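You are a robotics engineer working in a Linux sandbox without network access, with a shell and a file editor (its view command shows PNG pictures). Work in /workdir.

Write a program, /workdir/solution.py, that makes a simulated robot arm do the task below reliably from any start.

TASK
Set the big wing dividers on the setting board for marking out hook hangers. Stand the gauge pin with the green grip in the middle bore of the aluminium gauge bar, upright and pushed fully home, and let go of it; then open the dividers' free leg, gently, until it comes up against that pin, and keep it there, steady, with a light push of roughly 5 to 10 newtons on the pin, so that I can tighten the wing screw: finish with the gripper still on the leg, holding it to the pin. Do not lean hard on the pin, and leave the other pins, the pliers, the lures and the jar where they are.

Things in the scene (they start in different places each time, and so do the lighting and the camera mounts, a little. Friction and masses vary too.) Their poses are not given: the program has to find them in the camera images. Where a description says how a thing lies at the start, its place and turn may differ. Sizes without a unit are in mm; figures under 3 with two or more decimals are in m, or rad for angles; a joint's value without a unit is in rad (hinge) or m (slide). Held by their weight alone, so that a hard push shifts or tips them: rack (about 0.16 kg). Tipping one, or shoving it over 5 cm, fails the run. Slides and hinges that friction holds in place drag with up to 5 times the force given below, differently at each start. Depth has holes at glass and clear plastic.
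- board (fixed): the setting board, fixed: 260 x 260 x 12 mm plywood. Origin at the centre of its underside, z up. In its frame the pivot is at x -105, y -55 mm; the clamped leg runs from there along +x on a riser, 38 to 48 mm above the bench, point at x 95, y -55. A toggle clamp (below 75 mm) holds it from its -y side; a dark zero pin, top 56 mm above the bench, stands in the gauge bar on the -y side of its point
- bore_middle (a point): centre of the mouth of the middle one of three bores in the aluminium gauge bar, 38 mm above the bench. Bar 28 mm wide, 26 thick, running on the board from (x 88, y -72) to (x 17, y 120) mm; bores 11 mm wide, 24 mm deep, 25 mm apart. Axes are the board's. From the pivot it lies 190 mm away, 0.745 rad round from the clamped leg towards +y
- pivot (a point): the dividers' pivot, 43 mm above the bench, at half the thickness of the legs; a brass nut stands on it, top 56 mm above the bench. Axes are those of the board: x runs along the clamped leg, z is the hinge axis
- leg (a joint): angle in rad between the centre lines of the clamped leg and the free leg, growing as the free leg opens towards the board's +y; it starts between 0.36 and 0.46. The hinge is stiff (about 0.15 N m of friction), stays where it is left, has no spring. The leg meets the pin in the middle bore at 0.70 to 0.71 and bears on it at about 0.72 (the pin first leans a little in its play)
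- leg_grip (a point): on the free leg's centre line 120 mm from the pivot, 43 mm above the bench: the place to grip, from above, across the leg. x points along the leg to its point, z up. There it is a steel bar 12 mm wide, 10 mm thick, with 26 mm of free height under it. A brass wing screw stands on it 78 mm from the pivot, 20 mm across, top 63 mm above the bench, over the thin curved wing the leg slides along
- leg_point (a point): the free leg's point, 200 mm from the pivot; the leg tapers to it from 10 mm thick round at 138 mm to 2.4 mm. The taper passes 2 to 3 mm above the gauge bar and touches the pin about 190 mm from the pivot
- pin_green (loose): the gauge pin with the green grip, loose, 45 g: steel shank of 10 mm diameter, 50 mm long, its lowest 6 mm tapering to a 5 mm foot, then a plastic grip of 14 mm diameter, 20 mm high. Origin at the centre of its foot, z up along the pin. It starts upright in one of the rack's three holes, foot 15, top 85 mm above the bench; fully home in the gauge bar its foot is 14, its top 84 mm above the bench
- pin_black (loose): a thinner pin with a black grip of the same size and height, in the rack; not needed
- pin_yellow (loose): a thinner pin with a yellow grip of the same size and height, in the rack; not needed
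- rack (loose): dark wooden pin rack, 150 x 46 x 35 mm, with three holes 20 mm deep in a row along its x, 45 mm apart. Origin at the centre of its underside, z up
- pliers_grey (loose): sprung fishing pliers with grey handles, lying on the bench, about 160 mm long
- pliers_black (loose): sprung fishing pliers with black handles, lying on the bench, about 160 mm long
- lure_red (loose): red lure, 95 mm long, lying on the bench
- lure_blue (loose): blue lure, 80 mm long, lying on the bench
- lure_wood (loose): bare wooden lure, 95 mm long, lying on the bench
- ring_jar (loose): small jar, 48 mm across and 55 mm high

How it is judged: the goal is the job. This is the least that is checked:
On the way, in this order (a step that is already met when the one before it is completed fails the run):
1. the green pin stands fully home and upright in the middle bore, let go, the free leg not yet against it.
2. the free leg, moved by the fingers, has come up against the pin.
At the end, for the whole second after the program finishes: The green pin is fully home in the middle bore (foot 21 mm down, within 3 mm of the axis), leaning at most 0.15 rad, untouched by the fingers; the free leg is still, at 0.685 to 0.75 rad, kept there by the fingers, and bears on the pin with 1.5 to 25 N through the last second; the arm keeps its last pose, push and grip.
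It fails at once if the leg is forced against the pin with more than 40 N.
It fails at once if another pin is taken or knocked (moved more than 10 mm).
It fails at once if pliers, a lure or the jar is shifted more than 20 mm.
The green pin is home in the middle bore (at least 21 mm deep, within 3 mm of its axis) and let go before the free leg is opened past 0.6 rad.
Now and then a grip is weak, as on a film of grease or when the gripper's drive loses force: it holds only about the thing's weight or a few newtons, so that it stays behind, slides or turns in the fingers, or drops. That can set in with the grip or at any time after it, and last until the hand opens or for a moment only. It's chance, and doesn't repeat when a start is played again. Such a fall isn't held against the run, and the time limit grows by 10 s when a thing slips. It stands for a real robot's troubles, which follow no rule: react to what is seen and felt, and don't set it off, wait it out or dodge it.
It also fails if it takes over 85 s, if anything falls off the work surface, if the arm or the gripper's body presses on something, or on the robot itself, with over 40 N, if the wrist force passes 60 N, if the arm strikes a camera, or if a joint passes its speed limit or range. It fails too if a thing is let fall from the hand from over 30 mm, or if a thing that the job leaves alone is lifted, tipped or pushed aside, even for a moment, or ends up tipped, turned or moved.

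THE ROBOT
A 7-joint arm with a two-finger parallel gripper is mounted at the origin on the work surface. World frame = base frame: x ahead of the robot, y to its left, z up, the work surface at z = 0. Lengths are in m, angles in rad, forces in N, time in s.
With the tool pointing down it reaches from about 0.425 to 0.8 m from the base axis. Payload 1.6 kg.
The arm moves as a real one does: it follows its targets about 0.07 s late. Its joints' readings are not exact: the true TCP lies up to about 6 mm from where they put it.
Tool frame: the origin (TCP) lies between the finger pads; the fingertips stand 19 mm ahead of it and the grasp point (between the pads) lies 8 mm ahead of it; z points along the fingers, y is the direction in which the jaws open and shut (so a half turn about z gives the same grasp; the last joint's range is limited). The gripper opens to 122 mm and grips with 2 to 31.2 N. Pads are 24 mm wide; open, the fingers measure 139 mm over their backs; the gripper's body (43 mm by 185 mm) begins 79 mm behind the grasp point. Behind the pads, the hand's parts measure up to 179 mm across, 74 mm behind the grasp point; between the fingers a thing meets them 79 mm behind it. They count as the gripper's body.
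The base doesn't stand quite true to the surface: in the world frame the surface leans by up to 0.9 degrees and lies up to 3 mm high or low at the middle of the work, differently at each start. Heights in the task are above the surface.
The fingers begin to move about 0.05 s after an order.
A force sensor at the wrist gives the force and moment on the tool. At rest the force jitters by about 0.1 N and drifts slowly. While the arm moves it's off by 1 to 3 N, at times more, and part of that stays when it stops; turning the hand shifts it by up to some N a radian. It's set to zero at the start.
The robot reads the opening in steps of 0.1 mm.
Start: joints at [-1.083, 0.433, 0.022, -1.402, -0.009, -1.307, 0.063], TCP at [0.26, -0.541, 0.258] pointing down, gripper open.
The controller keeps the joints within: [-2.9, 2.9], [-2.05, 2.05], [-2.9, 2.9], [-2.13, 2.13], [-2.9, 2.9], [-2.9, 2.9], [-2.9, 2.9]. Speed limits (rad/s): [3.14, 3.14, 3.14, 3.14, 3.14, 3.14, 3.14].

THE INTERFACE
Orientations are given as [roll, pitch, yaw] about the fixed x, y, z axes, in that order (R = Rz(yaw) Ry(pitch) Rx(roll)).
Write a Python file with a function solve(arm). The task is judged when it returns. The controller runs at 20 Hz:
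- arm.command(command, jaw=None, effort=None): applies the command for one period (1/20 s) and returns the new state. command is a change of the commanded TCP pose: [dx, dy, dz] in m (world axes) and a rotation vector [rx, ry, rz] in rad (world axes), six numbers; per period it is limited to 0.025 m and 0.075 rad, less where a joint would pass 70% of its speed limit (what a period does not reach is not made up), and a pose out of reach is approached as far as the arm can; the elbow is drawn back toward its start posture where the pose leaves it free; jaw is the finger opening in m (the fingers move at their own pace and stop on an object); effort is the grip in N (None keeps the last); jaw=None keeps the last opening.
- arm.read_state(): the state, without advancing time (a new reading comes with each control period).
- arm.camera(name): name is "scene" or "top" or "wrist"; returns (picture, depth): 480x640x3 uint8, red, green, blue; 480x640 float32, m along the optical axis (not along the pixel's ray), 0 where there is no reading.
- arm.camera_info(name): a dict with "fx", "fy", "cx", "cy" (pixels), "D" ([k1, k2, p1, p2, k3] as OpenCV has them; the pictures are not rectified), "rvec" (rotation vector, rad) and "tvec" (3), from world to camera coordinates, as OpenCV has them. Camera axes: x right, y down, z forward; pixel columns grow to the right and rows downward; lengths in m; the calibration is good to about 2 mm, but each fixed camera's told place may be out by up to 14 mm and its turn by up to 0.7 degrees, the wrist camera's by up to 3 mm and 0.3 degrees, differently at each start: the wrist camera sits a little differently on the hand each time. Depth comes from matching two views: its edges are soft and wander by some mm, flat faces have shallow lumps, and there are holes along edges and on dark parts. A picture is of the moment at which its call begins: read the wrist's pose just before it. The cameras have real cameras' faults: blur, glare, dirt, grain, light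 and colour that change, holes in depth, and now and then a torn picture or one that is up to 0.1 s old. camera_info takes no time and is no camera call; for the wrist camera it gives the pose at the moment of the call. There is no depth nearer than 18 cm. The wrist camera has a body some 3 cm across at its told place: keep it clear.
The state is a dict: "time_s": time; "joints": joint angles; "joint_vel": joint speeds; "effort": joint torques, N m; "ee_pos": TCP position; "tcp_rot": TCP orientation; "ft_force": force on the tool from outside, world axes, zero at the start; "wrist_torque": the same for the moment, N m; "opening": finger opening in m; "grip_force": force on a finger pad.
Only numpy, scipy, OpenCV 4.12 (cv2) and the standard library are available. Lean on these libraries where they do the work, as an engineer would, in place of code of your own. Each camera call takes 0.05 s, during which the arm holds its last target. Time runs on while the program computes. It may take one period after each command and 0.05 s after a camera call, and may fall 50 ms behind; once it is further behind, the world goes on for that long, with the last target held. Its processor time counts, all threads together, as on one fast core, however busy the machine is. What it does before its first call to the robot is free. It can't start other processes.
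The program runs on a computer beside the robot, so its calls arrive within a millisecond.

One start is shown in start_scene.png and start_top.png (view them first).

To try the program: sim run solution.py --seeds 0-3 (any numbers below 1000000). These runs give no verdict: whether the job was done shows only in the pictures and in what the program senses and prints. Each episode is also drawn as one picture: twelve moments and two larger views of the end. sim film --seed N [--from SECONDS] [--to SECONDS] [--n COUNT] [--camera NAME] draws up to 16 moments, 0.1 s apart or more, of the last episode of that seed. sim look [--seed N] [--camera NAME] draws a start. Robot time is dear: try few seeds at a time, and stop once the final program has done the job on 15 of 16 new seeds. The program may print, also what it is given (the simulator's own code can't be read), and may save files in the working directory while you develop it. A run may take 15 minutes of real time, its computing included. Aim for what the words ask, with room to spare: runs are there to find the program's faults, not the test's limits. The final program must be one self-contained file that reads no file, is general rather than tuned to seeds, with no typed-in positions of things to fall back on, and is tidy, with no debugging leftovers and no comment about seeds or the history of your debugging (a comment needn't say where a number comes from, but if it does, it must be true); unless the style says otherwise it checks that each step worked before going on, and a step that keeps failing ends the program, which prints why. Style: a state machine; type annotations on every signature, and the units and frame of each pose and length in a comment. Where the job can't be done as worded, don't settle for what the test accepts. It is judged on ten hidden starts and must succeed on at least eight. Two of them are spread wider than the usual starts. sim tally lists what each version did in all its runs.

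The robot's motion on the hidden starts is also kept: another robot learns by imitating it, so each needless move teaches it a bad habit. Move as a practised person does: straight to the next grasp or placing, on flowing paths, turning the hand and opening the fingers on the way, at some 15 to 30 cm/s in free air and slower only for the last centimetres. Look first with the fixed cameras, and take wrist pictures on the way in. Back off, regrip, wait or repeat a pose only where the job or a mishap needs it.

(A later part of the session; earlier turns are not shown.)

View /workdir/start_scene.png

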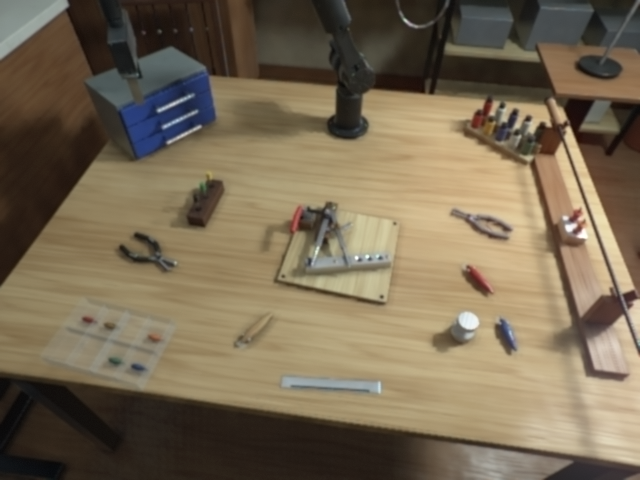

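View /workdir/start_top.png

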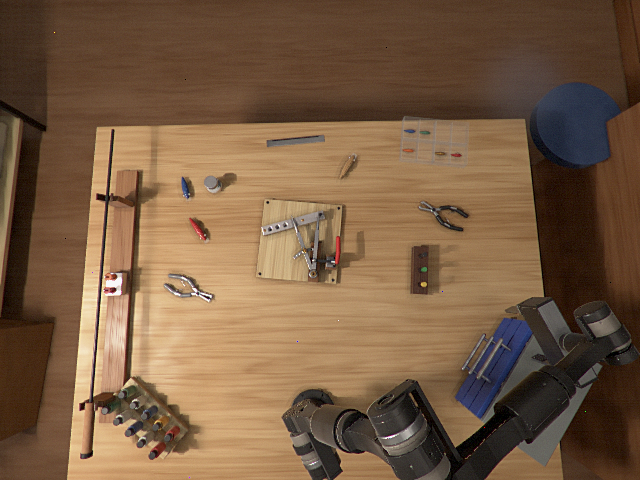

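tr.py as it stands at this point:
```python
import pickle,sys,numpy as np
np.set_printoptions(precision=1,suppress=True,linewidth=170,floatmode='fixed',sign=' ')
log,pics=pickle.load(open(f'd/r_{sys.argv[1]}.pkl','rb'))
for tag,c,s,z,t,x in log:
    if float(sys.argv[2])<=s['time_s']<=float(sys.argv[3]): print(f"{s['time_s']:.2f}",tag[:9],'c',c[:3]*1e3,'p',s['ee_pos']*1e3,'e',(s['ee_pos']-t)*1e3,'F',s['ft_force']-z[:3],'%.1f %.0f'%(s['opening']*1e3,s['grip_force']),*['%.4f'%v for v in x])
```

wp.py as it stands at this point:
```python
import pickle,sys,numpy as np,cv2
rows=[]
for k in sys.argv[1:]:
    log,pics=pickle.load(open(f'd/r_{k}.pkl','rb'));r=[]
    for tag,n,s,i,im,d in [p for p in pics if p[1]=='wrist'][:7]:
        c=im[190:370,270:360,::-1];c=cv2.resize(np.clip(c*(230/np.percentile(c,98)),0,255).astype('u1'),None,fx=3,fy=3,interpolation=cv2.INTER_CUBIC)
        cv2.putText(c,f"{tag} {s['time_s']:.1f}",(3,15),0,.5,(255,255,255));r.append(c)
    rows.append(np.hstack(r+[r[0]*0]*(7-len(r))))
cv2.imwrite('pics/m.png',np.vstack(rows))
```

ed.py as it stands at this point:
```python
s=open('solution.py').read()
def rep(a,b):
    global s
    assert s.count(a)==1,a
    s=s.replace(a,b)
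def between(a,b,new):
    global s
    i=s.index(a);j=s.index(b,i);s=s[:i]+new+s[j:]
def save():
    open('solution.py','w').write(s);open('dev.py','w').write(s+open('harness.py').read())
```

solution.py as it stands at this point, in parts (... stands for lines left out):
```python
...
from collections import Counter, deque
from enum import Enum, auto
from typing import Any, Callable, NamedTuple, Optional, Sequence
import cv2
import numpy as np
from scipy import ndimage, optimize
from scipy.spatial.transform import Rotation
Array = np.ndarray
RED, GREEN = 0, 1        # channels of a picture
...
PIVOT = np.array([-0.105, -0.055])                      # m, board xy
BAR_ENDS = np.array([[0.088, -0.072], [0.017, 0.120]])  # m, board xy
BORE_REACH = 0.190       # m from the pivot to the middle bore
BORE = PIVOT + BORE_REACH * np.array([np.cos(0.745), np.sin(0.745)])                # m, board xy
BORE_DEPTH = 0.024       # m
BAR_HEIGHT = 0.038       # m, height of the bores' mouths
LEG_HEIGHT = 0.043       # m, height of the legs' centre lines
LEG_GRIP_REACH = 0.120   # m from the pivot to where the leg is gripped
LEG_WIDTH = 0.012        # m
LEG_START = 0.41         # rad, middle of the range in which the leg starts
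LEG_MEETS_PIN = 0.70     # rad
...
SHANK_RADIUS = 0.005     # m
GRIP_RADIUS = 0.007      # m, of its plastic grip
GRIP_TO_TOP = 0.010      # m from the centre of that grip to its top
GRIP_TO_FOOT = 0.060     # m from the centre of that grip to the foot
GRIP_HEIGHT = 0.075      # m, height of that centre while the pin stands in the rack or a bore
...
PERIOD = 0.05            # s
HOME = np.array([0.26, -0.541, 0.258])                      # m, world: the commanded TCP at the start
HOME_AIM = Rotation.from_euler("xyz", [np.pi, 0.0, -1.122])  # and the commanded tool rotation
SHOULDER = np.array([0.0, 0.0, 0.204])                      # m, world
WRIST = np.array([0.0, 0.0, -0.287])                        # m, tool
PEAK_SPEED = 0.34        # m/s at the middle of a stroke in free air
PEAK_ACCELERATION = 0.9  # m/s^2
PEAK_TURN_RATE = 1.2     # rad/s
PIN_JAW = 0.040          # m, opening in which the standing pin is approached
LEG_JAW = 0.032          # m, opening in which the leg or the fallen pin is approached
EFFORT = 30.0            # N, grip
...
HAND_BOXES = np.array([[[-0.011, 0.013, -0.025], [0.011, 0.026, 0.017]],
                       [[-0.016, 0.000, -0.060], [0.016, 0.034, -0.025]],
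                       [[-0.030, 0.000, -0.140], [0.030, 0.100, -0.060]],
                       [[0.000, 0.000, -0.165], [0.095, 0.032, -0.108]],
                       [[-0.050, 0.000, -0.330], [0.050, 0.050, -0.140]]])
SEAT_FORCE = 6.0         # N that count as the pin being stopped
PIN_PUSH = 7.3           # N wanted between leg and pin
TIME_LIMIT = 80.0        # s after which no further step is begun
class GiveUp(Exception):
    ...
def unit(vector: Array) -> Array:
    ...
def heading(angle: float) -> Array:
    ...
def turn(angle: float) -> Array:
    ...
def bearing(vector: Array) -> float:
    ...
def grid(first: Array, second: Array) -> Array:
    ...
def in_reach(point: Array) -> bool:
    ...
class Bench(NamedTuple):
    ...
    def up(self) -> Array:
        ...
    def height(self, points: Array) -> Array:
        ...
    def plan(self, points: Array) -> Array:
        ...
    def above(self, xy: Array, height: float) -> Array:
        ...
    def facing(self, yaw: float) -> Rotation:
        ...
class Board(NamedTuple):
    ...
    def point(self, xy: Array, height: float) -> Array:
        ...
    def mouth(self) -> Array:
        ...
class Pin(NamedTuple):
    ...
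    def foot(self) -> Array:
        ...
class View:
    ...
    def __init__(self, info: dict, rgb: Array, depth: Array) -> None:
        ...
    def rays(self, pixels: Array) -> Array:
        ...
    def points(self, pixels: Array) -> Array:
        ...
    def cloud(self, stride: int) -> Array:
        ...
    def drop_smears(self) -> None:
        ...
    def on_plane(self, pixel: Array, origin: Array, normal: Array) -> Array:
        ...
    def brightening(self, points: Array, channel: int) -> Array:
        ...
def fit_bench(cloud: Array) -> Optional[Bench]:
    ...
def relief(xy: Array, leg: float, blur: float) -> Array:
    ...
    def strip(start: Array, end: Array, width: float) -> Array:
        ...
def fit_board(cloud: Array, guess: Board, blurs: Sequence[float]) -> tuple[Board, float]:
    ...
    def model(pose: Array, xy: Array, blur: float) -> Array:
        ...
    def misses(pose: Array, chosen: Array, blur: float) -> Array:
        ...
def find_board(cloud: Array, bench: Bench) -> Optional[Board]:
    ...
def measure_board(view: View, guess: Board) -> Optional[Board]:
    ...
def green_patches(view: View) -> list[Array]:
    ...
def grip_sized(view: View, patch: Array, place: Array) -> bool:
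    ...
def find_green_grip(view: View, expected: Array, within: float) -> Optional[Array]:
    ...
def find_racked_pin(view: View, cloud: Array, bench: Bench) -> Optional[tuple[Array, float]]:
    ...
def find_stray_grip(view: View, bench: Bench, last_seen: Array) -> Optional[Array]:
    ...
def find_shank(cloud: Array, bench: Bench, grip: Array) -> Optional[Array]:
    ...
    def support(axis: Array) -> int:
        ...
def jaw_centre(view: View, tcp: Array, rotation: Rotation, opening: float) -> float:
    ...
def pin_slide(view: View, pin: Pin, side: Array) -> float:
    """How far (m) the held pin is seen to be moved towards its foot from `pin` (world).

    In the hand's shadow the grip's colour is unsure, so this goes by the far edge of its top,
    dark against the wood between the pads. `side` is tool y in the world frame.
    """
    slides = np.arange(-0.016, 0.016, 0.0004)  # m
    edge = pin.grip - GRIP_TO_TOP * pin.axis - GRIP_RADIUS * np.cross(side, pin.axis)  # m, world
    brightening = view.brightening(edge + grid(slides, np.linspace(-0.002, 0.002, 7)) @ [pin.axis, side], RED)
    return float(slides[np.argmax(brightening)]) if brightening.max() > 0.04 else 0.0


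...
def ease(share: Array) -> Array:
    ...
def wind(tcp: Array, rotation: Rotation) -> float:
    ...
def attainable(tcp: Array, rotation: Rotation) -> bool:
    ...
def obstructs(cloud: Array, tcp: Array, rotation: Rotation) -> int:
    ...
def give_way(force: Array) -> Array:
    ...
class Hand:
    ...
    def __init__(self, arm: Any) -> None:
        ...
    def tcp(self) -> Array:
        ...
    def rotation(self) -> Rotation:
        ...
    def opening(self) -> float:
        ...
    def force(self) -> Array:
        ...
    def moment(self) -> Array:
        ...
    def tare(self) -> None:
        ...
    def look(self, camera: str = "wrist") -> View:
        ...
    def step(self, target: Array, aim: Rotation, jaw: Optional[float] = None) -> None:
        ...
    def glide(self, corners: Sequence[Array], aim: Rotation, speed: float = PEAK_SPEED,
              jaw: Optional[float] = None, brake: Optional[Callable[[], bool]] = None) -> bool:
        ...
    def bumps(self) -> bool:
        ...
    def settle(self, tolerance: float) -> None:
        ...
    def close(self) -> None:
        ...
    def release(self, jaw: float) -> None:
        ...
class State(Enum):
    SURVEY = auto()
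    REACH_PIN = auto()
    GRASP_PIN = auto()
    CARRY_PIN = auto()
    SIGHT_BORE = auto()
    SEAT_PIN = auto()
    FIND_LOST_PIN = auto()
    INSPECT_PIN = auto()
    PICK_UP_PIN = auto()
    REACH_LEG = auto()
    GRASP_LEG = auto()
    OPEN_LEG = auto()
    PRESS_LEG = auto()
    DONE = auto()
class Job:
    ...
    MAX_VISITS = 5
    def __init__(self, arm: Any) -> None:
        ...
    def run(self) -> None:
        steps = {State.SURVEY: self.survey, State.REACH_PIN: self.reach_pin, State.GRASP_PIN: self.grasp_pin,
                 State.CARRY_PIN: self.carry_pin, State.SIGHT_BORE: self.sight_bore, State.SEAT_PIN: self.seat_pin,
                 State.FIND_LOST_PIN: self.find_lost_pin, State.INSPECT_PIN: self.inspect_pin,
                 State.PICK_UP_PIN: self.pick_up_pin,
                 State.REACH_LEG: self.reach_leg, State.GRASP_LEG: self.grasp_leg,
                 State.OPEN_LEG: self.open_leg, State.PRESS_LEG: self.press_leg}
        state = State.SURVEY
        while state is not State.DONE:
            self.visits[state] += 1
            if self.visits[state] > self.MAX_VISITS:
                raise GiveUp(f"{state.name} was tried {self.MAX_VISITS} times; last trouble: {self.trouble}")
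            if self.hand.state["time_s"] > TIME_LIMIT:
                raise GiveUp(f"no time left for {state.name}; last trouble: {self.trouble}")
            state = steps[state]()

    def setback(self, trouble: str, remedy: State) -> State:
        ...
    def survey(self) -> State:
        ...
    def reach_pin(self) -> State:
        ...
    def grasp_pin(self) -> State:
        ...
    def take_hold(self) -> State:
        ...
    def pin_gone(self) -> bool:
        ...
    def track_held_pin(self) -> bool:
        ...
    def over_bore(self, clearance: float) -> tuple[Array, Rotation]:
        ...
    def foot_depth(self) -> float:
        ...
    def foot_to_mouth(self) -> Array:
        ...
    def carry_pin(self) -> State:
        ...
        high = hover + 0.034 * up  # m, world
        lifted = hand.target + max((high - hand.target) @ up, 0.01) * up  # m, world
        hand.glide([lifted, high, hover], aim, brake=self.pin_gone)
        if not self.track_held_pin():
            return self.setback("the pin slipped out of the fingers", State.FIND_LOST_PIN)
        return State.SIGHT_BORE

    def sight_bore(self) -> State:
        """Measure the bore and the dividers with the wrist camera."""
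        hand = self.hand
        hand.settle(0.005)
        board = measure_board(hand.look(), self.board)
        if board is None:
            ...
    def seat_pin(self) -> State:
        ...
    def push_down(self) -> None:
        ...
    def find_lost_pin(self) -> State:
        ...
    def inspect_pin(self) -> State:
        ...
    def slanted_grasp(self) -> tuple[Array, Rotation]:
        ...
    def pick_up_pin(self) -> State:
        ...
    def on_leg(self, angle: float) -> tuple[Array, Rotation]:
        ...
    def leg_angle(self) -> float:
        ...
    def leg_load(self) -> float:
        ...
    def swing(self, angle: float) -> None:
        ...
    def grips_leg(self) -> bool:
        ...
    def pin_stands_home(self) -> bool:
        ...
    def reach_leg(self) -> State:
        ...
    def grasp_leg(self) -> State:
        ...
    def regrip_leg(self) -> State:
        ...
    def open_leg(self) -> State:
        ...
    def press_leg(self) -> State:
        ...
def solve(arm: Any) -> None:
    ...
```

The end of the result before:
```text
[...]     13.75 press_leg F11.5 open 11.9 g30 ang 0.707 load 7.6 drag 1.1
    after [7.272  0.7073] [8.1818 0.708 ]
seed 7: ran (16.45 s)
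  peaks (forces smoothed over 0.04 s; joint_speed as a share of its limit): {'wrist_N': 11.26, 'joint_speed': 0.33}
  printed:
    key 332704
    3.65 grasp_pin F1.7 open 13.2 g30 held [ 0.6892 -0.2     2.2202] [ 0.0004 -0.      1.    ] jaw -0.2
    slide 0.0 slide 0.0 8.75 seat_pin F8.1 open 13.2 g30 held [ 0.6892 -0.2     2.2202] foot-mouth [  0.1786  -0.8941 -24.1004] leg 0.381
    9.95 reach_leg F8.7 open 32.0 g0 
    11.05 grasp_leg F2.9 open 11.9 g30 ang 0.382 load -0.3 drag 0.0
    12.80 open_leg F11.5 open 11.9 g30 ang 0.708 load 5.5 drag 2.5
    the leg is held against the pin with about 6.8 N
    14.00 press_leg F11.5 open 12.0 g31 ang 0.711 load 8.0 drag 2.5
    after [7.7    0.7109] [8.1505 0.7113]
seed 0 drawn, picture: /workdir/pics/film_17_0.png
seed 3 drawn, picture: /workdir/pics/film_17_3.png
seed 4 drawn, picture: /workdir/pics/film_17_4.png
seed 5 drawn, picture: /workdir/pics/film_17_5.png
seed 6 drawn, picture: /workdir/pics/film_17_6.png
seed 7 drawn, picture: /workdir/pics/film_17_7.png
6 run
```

```bash
cd /workdir; python3 tr.py 320143 6.4 8.0; echo; python3 tr.py 518380 7.7 9.3;echo; python3 tr.py 247388 6.5 8.8; python3 wp.py 320143 518380 247388
```

View /workdir/pics/m.png

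```text
6.40 sight_bor c [ 0.0  0.0  0.0] p [ 678.0   37.2  132.8] e [-0.3 -1.2 -0.0] F [ 0.2  0.2 -0.3] 13.6 10
6.50 sight_bor c [-0.1  0.0 -0.3] p [ 678.4   37.7  132.6] e [ 0.2 -0.7 -0.2] F [ 0.1  0.2  0.1] 13.6 10
6.55 sight_bor c [-0.5  0.3 -1.5] p [ 678.4   37.9  132.5] e [ 0.2 -0.6 -0.1] F [-0.0 -0.2  0.4] 13.6 10
6.60 sight_bor c [-1.0  0.6 -3.1] p [ 678.3   38.1  131.4] e [ 0.7 -0.6  0.4] F [ 0.1 -0.3  0.4] 13.6 10
6.65 sight_bor c [-1.4  0.8 -4.3] p [ 677.9   38.6  129.1] e [ 1.3 -0.7  1.2] F [ 1.0 -0.3  0.6] 13.6 10
6.70 sight_bor c [-1.5  0.8 -4.6] p [ 677.1   39.5  125.2] e [ 1.8 -0.5  1.6] F [ 1.8 -0.2  1.3] 13.6 10
6.75 sight_bor c [-1.4  0.7 -4.1] p [ 675.1   40.7  120.4] e [ 1.4 -0.2  1.3] F [ 0.4 -0.3  0.3] 13.6 10
6.80 sight_bor c [-0.9  0.5 -2.8] p [ 672.7   41.8  115.7] e [ 0.4  0.2  0.7] F [-0.0 -0.3 -0.5] 13.6 10
6.85 sight_bor c [-0.4  0.2 -1.2] p [ 670.4   42.6  112.2] e [-1.0  0.4 -0.0] F [ 1.0  0.0  0.4] 13.6 10
6.90 sight_bor c [-0.0  0.0 -0.1] p [ 669.0   42.9  110.3] e [-2.0  0.6 -0.7] F [-0.7  0.2  0.4] 13.6 10
6.95 seat_pin c [-0.0  0.0 -0.4] p [ 669.6   42.9  109.9] e [-1.3  0.6 -1.0] F [ 0.2  0.2  0.3] 13.6 10 -0.0074
7.00 seat_pin c [-0.0  0.0 -1.2] p [ 670.6   42.7  110.0] e [-0.4  0.3 -0.4] F [ 0.3  0.2  0.5] 13.6 10 -0.0070
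7.05 seat_pin c [-0.0  0.0 -1.6] p [ 671.1   42.6  109.5] e [ 0.1  0.2  0.3] F [ 0.3 -0.2  0.7] 13.6 10 -0.0072
7.10 seat_pin c [-0.0  0.0 -1.6] p [ 671.2   42.5  108.1] e [ 0.2  0.1  0.4] F [ 0.5  0.3  0.7] 13.6 10 -0.0067
7.15 seat_pin c [-0.0  0.0 -1.6] p [ 670.9   42.5  106.3] e [ 0.0  0.1  0.2] F [ 0.5  0.6  0.8] 13.6 10 -0.0052
7.20 seat_pin c [-0.0  0.0 -1.6] p [ 670.8   42.6  104.5] e [-0.1  0.1  0.0] F [ 0.0  0.2  0.2] 13.6 10 -0.0034
7.25 seat_pin c [-0.0  0.0 -1.6] p [ 670.8   42.7  102.8] e [-0.1  0.2 -0.0] F [ 0.1  0.4 -0.2] 13.6 10 -0.0016
7.30 seat_pin c [-0.0  0.0 -1.6] p [ 670.8   42.6  101.7] e [-0.2  0.1  0.4] F [ 0.2  0.1  1.4] 13.6 10 0.0000
7.35 seat_pin c [-0.0  0.0 -1.6] p [ 670.9   42.6  101.1] e [-0.0  0.0  1.4] F [-0.2  0.2  5.6] 13.1 30 0.0012
7.40 seat_pin c [-0.0  0.0 -0.9] p [ 671.3   42.6  101.0] e [ 0.4  0.0  2.9] F [-1.2  0.4  8.2] 13.1 30 0.0018
7.45 seat_pin c [-0.0  0.0 -0.2] p [ 671.6   42.6  100.9] e [ 0.8  0.0  3.8] F [-1.4  0.5  8.9] 13.1 30 0.0019
7.50 seat_pin c [-0.0  0.0 -0.0] p [ 671.7   42.6  100.9] e [ 0.8  0.0  3.9] F [-1.5  0.3  9.0] 13.1 30 0.0019
7.55 seat_pin c [-0.0  0.0  0.0] p [ 671.7   42.6  100.9] e [ 0.9 -0.0  4.0] F [-1.2  0.4  8.8] 13.1 30 0.0020
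7.60 seat_pin c [-0.0  0.0 -0.1] p [ 671.7   42.6  100.9] e [ 0.8 -0.0  4.0] F [-1.4  0.3  8.7] 13.1 30 0.0020
7.65 seat_pin c [-0.0  0.0 -0.1] p [ 671.6   42.5  100.9] e [ 0.8 -0.1  4.0] F [-1.3  0.3  8.6] 13.1 30 0.0020
7.70 seat_pin c [-0.0  0.0 -0.1] p [ 671.6   42.5  100.9] e [ 0.8 -0.1  4.1] F [-1.3  0.4  8.5] 13.1 30 0.0020
7.75 seat_pin c [-0.0  0.0 -0.1] p [ 671.6   42.6  100.8] e [ 0.8 -0.0  4.2] F [-1.4  0.5  9.2] 13.1 30 0.0020
7.80 seat_pin c [-0.0  0.0  0.0] p [ 671.6   42.5  100.9] e [ 0.8 -0.1  4.3] F [-1.2  0.5  9.4] 13.1 30 0.0020
7.85 seat_pin c [ 0.0 -0.0  0.1] p [ 671.6   42.6  100.8] e [ 0.7 -0.0  4.3] F [-1.2  0.4  9.5] 13.1 30 0.0020
7.90 seat_pin c [ 0.0 -0.0  0.1] p [ 671.5   42.6  100.8] e [ 0.7 -0.0  4.2] F [-1.2  0.5  9.4] 13.1 30 0.0020
7.95 seat_pin c [ 0.0 -0.0  0.1] p [ 671.5   42.6  100.8] e [ 0.6 -0.0  4.0] F [-1.1  0.5  9.3] 13.1 30 0.0020

7.70 sight_bor c [-0.0  0.0 -2.5] p [ 629.0  193.0  115.5] e [-0.4  0.2  0.6] F [ 0.2  0.4  0.1] 13.2 30
7.75 sight_bor c [-0.0  0.0 -0.8] p [ 628.7  193.1  112.1] e [-0.8  0.3 -0.3] F [ 0.1 -0.1 -0.5] 13.2 30
7.80 seat_pin c [-0.0  0.0 -0.8] p [ 628.7  193.1  110.6] e [-0.8  0.3 -1.0] F [-0.3 -0.1 -0.2] 13.2 30 -0.0085
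7.85 seat_pin c [-0.0  0.0 -1.6] p [ 629.1  193.1  110.1] e [-0.3  0.3 -0.7] F [-0.2  0.1  0.4] 13.2 30 -0.0070
7.90 seat_pin c [-0.0  0.0 -1.6] p [ 629.6  193.2  109.3] e [ 0.2  0.4  0.2] F [-0.1 -0.1  0.7] 13.2 30 -0.0066
7.95 seat_pin c [-0.0  0.0 -1.6] p [ 629.7  193.2  107.8] e [ 0.4  0.4  0.2] F [-0.0 -0.3  0.2] 13.2 30 -0.0058
8.00 seat_pin c [-0.0  0.0 -1.6] p [ 629.5  193.2  106.0] e [ 0.2  0.4  0.0] F [ 0.0 -0.1 -0.3] 13.2 30 -0.0042
8.05 seat_pin c [-0.0  0.0 -1.6] p [ 629.6  193.2  105.4] e [ 0.2  0.4  1.0] F [-0.1  0.1  3.0] 13.2 30 -0.0025
8.10 seat_pin c [-0.0  0.0 -1.6] p [ 629.6  193.1  105.1] e [ 0.3  0.3  2.3] F [-1.1 -0.4  6.2] 13.2 30 -0.0018
8.15 seat_pin c [-0.0  0.0 -0.7] p [ 629.1  192.5  103.0] e [-0.1 -0.3  1.8] F [-0.9 -0.8  2.0] 13.2 30 -0.0015
8.20 seat_pin c [-0.0  0.0 -1.6] p [ 628.0  191.3   99.6] e [-1.3 -1.5 -0.9] F [-1.1 -1.4  2.0] 13.2 30 0.0005
8.25 seat_pin c [-0.1 -0.0 -1.9] p [ 628.4  190.8   98.1] e [-0.9 -2.1 -0.7] F [-0.4 -0.0 -0.5] 13.2 30 0.0040
8.30 seat_pin c [-0.0  0.0 -2.1] p [ 628.5  190.4   96.3] e [-0.7 -2.4 -0.6] F [-1.4 -0.3 -0.0] 13.2 30 0.0055
8.35 seat_pin c [-0.0  0.0 -2.4] p [ 628.4  190.6   94.0] e [-0.7 -2.3 -0.8] F [-1.2 -0.6  0.8] 13.2 30 0.0073
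8.40 seat_pin c [-0.0  0.0 -2.5] p [ 628.3  190.9   91.7] e [-0.8 -1.9 -0.7] F [-1.3 -0.2  0.1] 13.2 30 0.0095
8.45 seat_pin c [-0.0  0.0 -2.5] p [ 628.2  191.1   89.4] e [-0.8 -1.8 -0.6] F [-1.5 -0.5  0.4] 13.2 30 0.0118
8.50 seat_pin c [-0.1  0.0 -2.4] p [ 628.2  191.1   86.9] e [-0.8 -1.8 -0.5] F [-1.7 -0.7  0.3] 13.2 30 0.0142
8.55 seat_pin c [-0.1 -0.0 -1.7] p [ 628.2  191.0   84.5] e [-0.8 -1.8 -0.5] F [-1.8 -0.9  0.8] 13.2 30 0.0166
8.60 seat_pin c [-0.1 -0.0 -0.9] p [ 628.1  191.0   82.5] e [-0.8 -1.9 -0.8] F [-2.0 -0.7  0.2] 13.2 30 0.0191
8.65 seat_pin c [-0.1 -0.0 -0.9] p [ 628.3  190.9   81.8] e [-0.6 -1.9 -0.6] F [-2.0 -0.7  2.0] 13.2 30 0.0210
8.70 seat_pin c [-0.1 -0.0 -0.9] p [ 628.4  191.0   81.8] e [-0.4 -1.9  0.3] F [-2.9 -1.0  4.4] 13.2 30 0.0217
8.75 seat_pin c [-0.2 -0.1 -0.7] p [ 628.4  191.1   81.7] e [-0.2 -1.7  1.1] F [-3.6 -1.4  5.9] 13.2 30 0.0218
8.80 seat_pin c [-0.3 -0.1 -0.5] p [ 628.5  191.1   81.7] e [ 0.0 -1.7  1.7] F [-3.9 -1.5  7.1] 13.2 30 0.0218
8.85 seat_pin c [-0.3 -0.1 -0.3] p [ 628.5  191.1   81.6] e [ 0.3 -1.6  2.2] F [-4.1 -1.5  8.2] 13.2 30 0.0219
8.90 seat_pin c [-0.3 -0.1 -0.1] p [ 628.5  191.1   81.6] e [ 0.6 -1.4  2.4] F [-4.2 -1.6  8.9] 13.2 30 0.0219
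8.95 seat_pin c [-0.3 -0.1 -0.0] p [ 628.4  191.1   81.6] e [ 0.9 -1.3  2.5] F [-4.1 -1.3  9.6] 13.2 30 0.0220
9.00 seat_pin c [-0.3 -0.1  0.1] p [ 628.4  191.1   81.6] e [ 1.3 -1.2  2.5] F [-3.8 -1.3 10.2] 13.2 30 0.0220
9.05 seat_pin c [-0.3 -0.1  0.2] p [ 628.4  191.1   81.5] e [ 1.5 -1.1  2.4] F [-3.7 -1.5 10.6] 13.2 30 0.0220
9.15 reach_leg c [ 0.9 -0.5  1.1] p [ 628.4  191.1   81.6] e [ 1.8 -1.0  2.2] F [-3.5 -1.3 10.7] 13.2 30
9.20 reach_leg c [ 0.9 -0.5  1.1] p [ 630.7  192.5   79.8] e [ 3.2  0.9 -0.6] F [ 0.4 -0.6  2.0] 17.6 0
9.25 reach_leg c [ 0.0  0.0  0.0] p [ 628.7  192.4   78.4] e [ 0.3  1.3 -3.1] F [-0.7 -0.8 -1.1] 25.2 0
9.30 reach_leg c [ 0.0 -0.0  0.3] p [ 626.7  191.5   79.5] e [-1.7  0.5 -2.1] F [ 0.8  0.0  0.3] 29.7 0

6.50 carry_pin c [ 0.3  2.9 -0.7] p [ 585.3  242.3  165.3] e [-1.5  1.9  0.0] F [ 0.9 -0.3 -0.9] 13.1 30
6.55 carry_pin c [ 0.2  2.3 -2.6] p [ 586.0  245.1  164.7] e [-1.1  1.8  0.0] F [ 0.1  0.1 -0.6] 13.1 30
6.60 carry_pin c [ 0.2  1.7 -4.7] p [ 586.7  246.7  162.9] e [-0.7  1.1  0.8] F [-0.0  0.5  0.1] 13.1 30
6.65 carry_pin c [ 0.1  1.2 -6.3] p [ 587.5  247.8  159.1] e [-0.1  0.5  1.7] F [ 0.9  0.7  0.5] 13.1 30
6.70 carry_pin c [ 0.1  0.8 -6.7] p [ 588.5  248.7  154.2] e [ 0.8  0.1  3.1] F [-0.4  0.7  1.5] 13.1 30
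6.75 carry_pin c [ 0.0  0.4 -6.0] p [ 589.8  249.8  148.3] e [ 2.1  0.4  3.9] F [ 0.2 -1.6  0.3] 13.1 30
6.80 carry_pin c [-0.0  0.2 -4.3] p [ 590.6  250.7  141.4] e [ 2.8  0.9  3.1] F [ 0.7  0.1 -1.2] 13.1 30
6.85 carry_pin c [-0.0  0.0 -2.2] p [ 589.3  250.5  135.7] e [ 1.6  0.5  1.6] F [ 0.8  0.7 -2.3] 13.1 30
6.90 carry_pin c [-0.0  0.0 -0.4] p [ 587.9  249.8  132.2] e [ 0.2 -0.2  0.3] F [ 0.2  0.3 -2.0] 13.1 30
7.00 sight_bor c [ 0.0  0.0  0.0] p [ 587.5  249.3  131.2] e [-0.2 -0.7 -0.3] F [ 0.4  0.2 -0.4] 13.1 30
7.05 sight_bor c [ 0.0  0.0  0.0] p [ 588.3  249.7  131.2] e [ 0.6 -0.3 -0.2] F [ 0.2  0.1 -0.3] 13.1 30
7.10 sight_bor c [ 0.0  0.0  0.0] p [ 588.5  250.1  131.0] e [ 0.8  0.1 -0.5] F [-0.1 -0.1 -0.6] 13.1 30
7.20 sight_bor c [-0.1  0.1 -0.3] p [ 588.1  250.4  131.1] e [ 0.4  0.4 -0.3] F [-0.3  0.2  0.3] 13.1 30
7.25 sight_bor c [-0.7  0.3 -1.4] p [ 587.9  250.3  130.9] e [ 0.3  0.2 -0.3] F [-0.1 -0.4  0.4] 13.1 30
7.30 sight_bor c [-1.3  0.6 -2.9] p [ 587.6  250.2  130.4] e [ 0.7 -0.1  0.6] F [-0.1 -0.4  0.8] 13.1 30
7.35 sight_bor c [-1.9  0.9 -4.0] p [ 587.1  250.8  128.2] e [ 1.5 -0.2  1.4] F [ 0.1 -0.1  1.1] 13.1 30
7.40 sight_bor c [-2.0  0.9 -4.4] p [ 585.8  251.6  124.3] e [ 2.0 -0.2  1.5] F [ 0.8 -1.7  0.8] 13.1 30
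7.45 sight_bor c [-1.8  0.8 -3.9] p [ 583.1  252.4  119.7] e [ 1.4 -0.4  1.3] F [ 0.1 -1.0  0.2] 13.1 30
7.50 sight_bor c [-1.2  0.6 -2.7] p [ 580.1  253.5  115.2] e [ 0.2 -0.2  0.7] F [ 1.2 -0.4 -0.0] 13.1 30
7.55 sight_bor c [-0.6  0.3 -1.2] p [ 577.3  254.6  111.8] e [-1.4  0.4  0.0] F [-1.4  0.0 -0.0] 13.1 30
7.60 sight_bor c [-0.1  0.0 -0.2] p [ 575.9  255.1  109.9] e [-2.3  0.6 -0.6] F [-0.6 -0.0 -0.8] 13.1 30
7.65 seat_pin c [-0.0  0.0 -0.4] p [ 576.4  255.2  109.5] e [-1.6  0.7 -0.9] F [-0.1  0.1 -0.2] 13.1 30 -0.0075
7.70 seat_pin c [-0.0  0.0 -1.2] p [ 577.4  255.0  109.5] e [-0.6  0.5 -0.5] F [ 0.0 -0.4  0.3] 13.1 30 -0.0070
7.75 seat_pin c [-0.0  0.0 -1.6] p [ 578.0  254.8  108.8] e [-0.1  0.2  0.0] F [-0.0  0.1  0.0] 13.1 30 -0.0071
7.80 seat_pin c [-0.0  0.0 -1.6] p [ 578.2  254.7  107.5] e [ 0.1  0.2  0.2] F [ 0.0  0.1  0.5] 13.1 30 -0.0064
7.85 seat_pin c [-0.0  0.0 -1.6] p [ 578.1  254.8  105.8] e [ 0.1  0.2  0.2] F [-0.1 -0.5 -0.2] 13.1 30 -0.0050
7.90 seat_pin c [-0.0  0.0 -1.6] p [ 578.0  254.8  104.1] e [-0.0  0.2  0.1] F [ 0.5  0.3  0.1] 13.1 30 -0.0034
7.95 seat_pin c [-0.0  0.0 -1.6] p [ 577.9  254.8  102.4] e [-0.1  0.2  0.0] F [ 0.1  0.1 -0.1] 13.1 30 -0.0017
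8.00 seat_pin c [-0.0  0.0 -1.6] p [ 577.9  254.8  100.8] e [-0.1  0.2 -0.0] F [ 0.3  0.2 -0.3] 13.1 30 -0.0000
8.05 seat_pin c [-0.0  0.0 -1.6] p [ 577.9  254.8   99.2] e [-0.1  0.1 -0.0] F [ 0.6  0.3 -0.0] 13.1 30 0.0016
8.10 seat_pin c [-0.0  0.0 -1.8] p [ 577.6  254.6   97.6] e [-0.4 -0.1 -0.0] F [-0.1 -0.0  0.3] 13.1 30 0.0033
8.15 seat_pin c [-0.0  0.0 -2.0] p [ 577.2  254.4   95.8] e [-0.8 -0.3 -0.0] F [-0.3 -0.6  0.1] 13.1 30 0.0048
8.20 seat_pin c [-0.0  0.0 -2.3] p [ 577.3  254.4   93.8] e [-0.7 -0.3 -0.0] F [-0.6 -0.2  0.0] 13.1 30 0.0066
8.25 seat_pin c [-0.0  0.0 -2.5] p [ 577.3  254.4   91.5] e [-0.7 -0.3  0.0] F [-0.2  0.4  0.3] 13.1 30 0.0086
8.30 seat_pin c [-0.0  0.0 -2.5] p [ 577.3  254.5   89.1] e [-0.7 -0.3  0.1] F [-0.4  0.1  0.6] 13.1 30 0.0109
8.35 seat_pin c [-0.0  0.0 -2.5] p [ 577.3  254.5   86.5] e [-0.7 -0.3 -0.0] F [-0.3 -0.2  0.2] 13.1 30 0.0133
8.40 seat_pin c [-0.0  0.0 -1.9] p [ 577.3  254.6   84.0] e [-0.7 -0.3 -0.0] F [-0.6 -0.3 -0.6] 13.1 30 0.0159
8.45 seat_pin c [-0.0  0.0 -1.1] p [ 577.2  254.6   81.8] e [-0.7 -0.3 -0.3] F [-0.2 -0.1 -0.2] 13.1 30 0.0184
8.50 seat_pin c [-0.0  0.0 -0.9] p [ 577.2  254.6   80.4] e [-0.7 -0.2 -0.6] F [-0.7 -0.3  0.1] 13.1 30 0.0206
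8.55 seat_pin c [-0.0  0.0 -0.9] p [ 577.3  254.7   79.6] e [-0.6 -0.2 -0.5] F [-0.5 -0.1  0.2] 13.1 30 0.0220
8.60 seat_pin c [-0.0  0.0 -0.9] p [ 577.3  254.7   78.8] e [-0.6 -0.2 -0.5] F [-0.9  0.0  0.6] 13.1 30 0.0228
8.65 seat_pin c [-0.0  0.0 -0.9] p [ 577.4  254.7   78.4] e [-0.5 -0.2  0.1] F [-1.1 -0.5  2.4] 13.1 30 0.0236
8.70 seat_pin c [-0.0  0.0 -0.9] p [ 577.5  254.8   78.3] e [-0.4 -0.2  0.9] F [-1.8 -1.2  5.0] 13.1 30 0.0240
8.75 seat_pin c [-0.1 -0.0 -0.6] p [ 577.7  254.8   78.3] e [-0.2 -0.2  1.7] F [-2.5 -1.2  7.1] 13.1 30 0.0241
```

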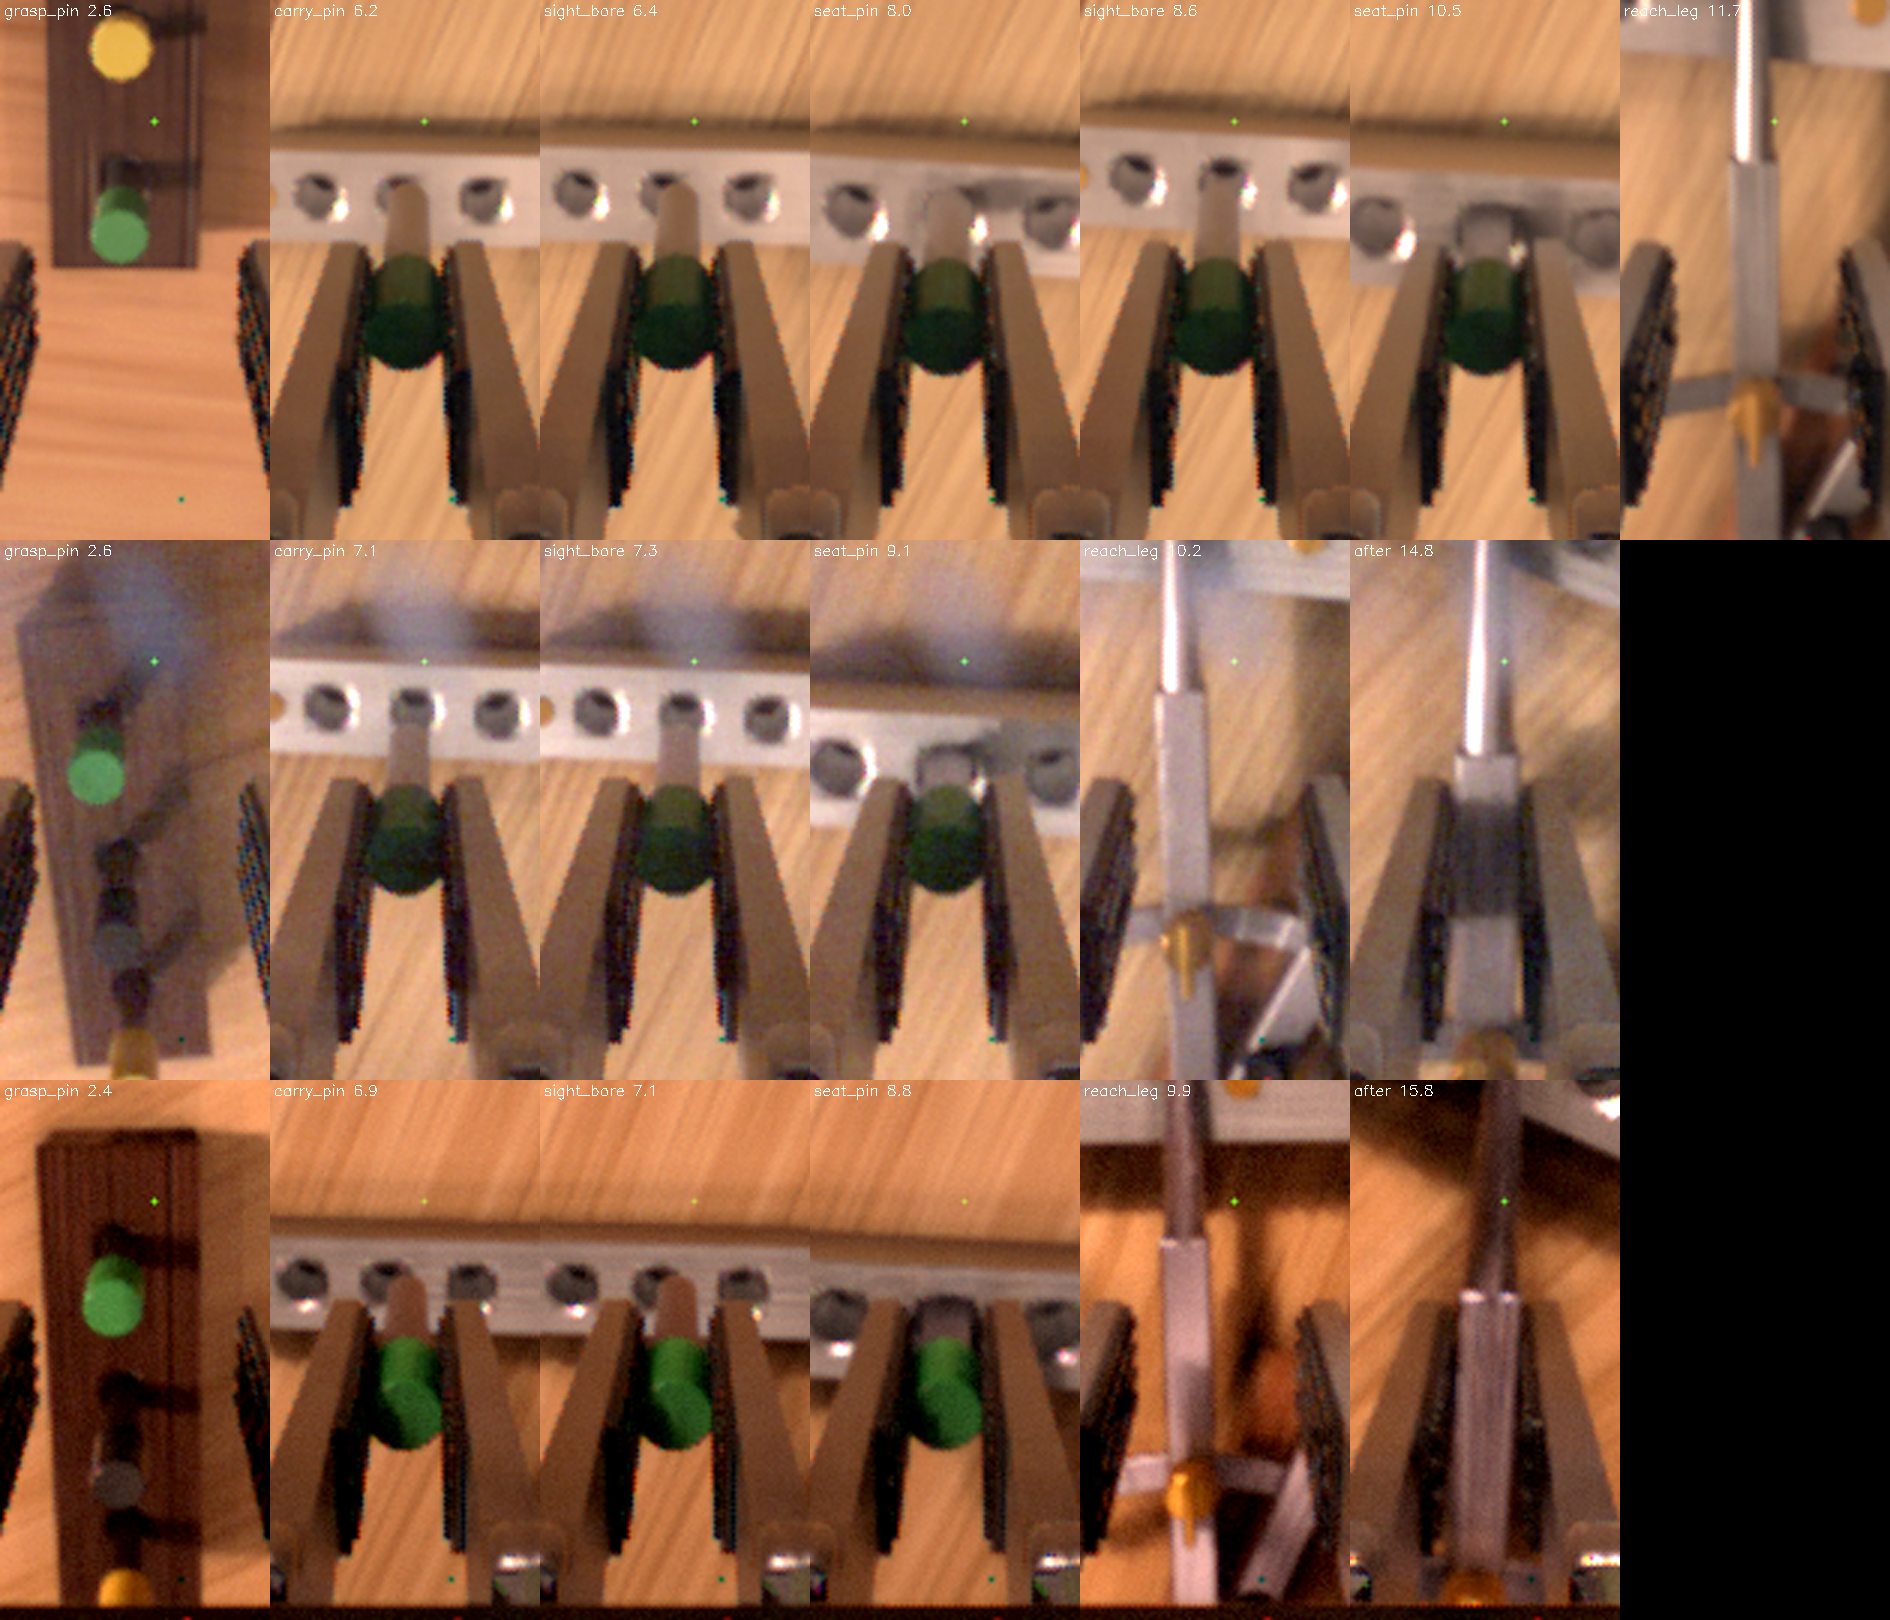

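```bash
cd /workdir; python3 - <<'E'
from ed import *
rep("    brightening = view.brightening(edge","    darkening = -view.brightening(edge")
rep("slides[np.argmax(brightening)]) if brightening.max()","slides[np.argmax(darkening)]) if darkening.max()")
save()
E
cat > v5.py <<'E'
from solution import *
import pickle,glob
np.set_printoptions(precision=1,suppress=True,linewidth=170,floatmode='fixed')
rows=[]
for f in sorted(glob.glob('d/r_*')):
    log,pics=pickle.load(open(f,'rb'))
    v=View(*pics[0][3:]);P=v.cloud(2);G=find_board(P,fit_bench(P))
    p=[p for p in pics if p[0]=='sight_bore'][0];v=View(*p[3:]);m=measure_board(v,G)
    def rect(c,h,n=40,nx=None):
        sp=np.arange(-n,n+1)*.00025;g=grid(sp,sp)+c if nx is None else grid(sp,np.arange(-nx,nx+1)*.00025)@turn(.354).T+c
        q=(m.point(g,h)-v.eye)@(v.matrix@v.rotation).T
        return g,cv2.remap(v.rgb.astype('f4'),(q[...,:2]/q[...,2:]).astype('f4'),None,cv2.INTER_CUBIC)
    out=[]
    for c in ([.118,.118],[.118,-.118]):
        g,r=rect(c,.012);r=r[...,0];w=r<(r.min()+np.median(r))/2;out.append(np.r_[g[w].mean(0)*1e3,np.sqrt(w.sum()/np.pi)/4])
    u=unit(BAR_ENDS[1]-BAR_ENDS[0])
    for a in (.0425,-.084):
        g,r=rect(BORE+a*u,.038,28);r=np.log((r[...,0]+3)/(r[...,2]+3));w=r>(np.percentile(r,97)+np.median(r))/2;out.append((g[w].mean(0)-BORE)@turn(.354)*1e3)
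    # pin
    q=[p for p in pics if p[0]=='grasp_pin'][0];vv=View(*q[3:]);be=fit_bench(vv.cloud(6));pa=find_green_grip(vv,q[2]['ee_pos']-[0,0,.055],.04);gr=vv.on_plane(pa.mean(0),be.above(np.zeros(2),.075),be.up)
    s=[l[2] for l in log if l[0]=='grasp_pin'][-1];Rr=lambda s:Rotation.from_euler('xyz',s['tcp_rot']);hg=Rr(s).inv().apply(gr-s['ee_pos'])
    sl=[pin_slide(View(*q[3:]),Pin(q[2]['ee_pos']+Rr(q[2]).apply(hg),Rr(q[2]).apply([0,0,1])),Rr(q[2]).apply([0,1,0]))*1e3 for q in pics if q[0] in('carry_pin','seat_pin')]
    print(f[4:-4],*out,np.array(sl),hg*1e3)
    g,r=rect(BORE,.038,70,230);r=cv2.resize(np.clip(r[...,::-1]/np.median(r)*130,0,255).astype('u1'),None,fx=2,fy=2)
    for k in(-1,0,1): cv2.circle(r,(461+200*k,141),60,(0,255,0))
    rows.append(r)
cv2.imwrite('pics/m.png',np.hstack([np.vstack(rows[:4]),np.vstack(rows[4:8])]))
E
python3 v5.py
```

View /workdir/pics/m.png

```text
205729 [118.2 116.8   4.6] [ 117.7 -120.4    4.7] [-1.0 40.6] [ -1.1 -85.6] [6.0 2.4] [-0.8  4.8  1.7]
247388 [117.6 116.5   4.7] [ 117.8 -119.7    4.6] [-1.2 40.6] [ -1.0 -85.4] [3.6 4.4] [0.5 0.0 2.7]
310281 [118.2 116.6   4.6] [ 118.1 -120.4    4.6] [-1.0 40.9] [ -1.1 -85.3] [4.0 4.0] [0.5 1.3 2.1]
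320143 [118.5 117.0   4.9] [ 118.2 -120.2    4.8] [-1.1 41.4] [ -1.0 -85.4] [3.2 1.2 1.6] [1.0 2.4 2.1]
332704 [118.1 115.8   4.8] [ 117.8 -119.8    4.6] [-1.1 40.0] [ -1.1 -85.7] [3.6 4.8] [0.7 0.5 2.2]
35848 [118.6 117.3   4.8] [ 118.0 -120.8    5.0] [-1.1 43.3] [ -0.9 -85.7] [2.4 2.8] [ 0.6 -0.2  2.5]
444500 [118.4 116.8   4.7] [ 118.2 -120.3    4.8] [-1.0 41.0] [ -0.9 -85.6] [4.4 4.4] [1.0 1.5 2.2]
518380 [118.7 116.7   4.7] [ 118.6 -119.8    4.7] [-1.0 41.8] [ -0.7 -85.6] [8.8 9.2] [ 1.5 -1.2  1.6]
```

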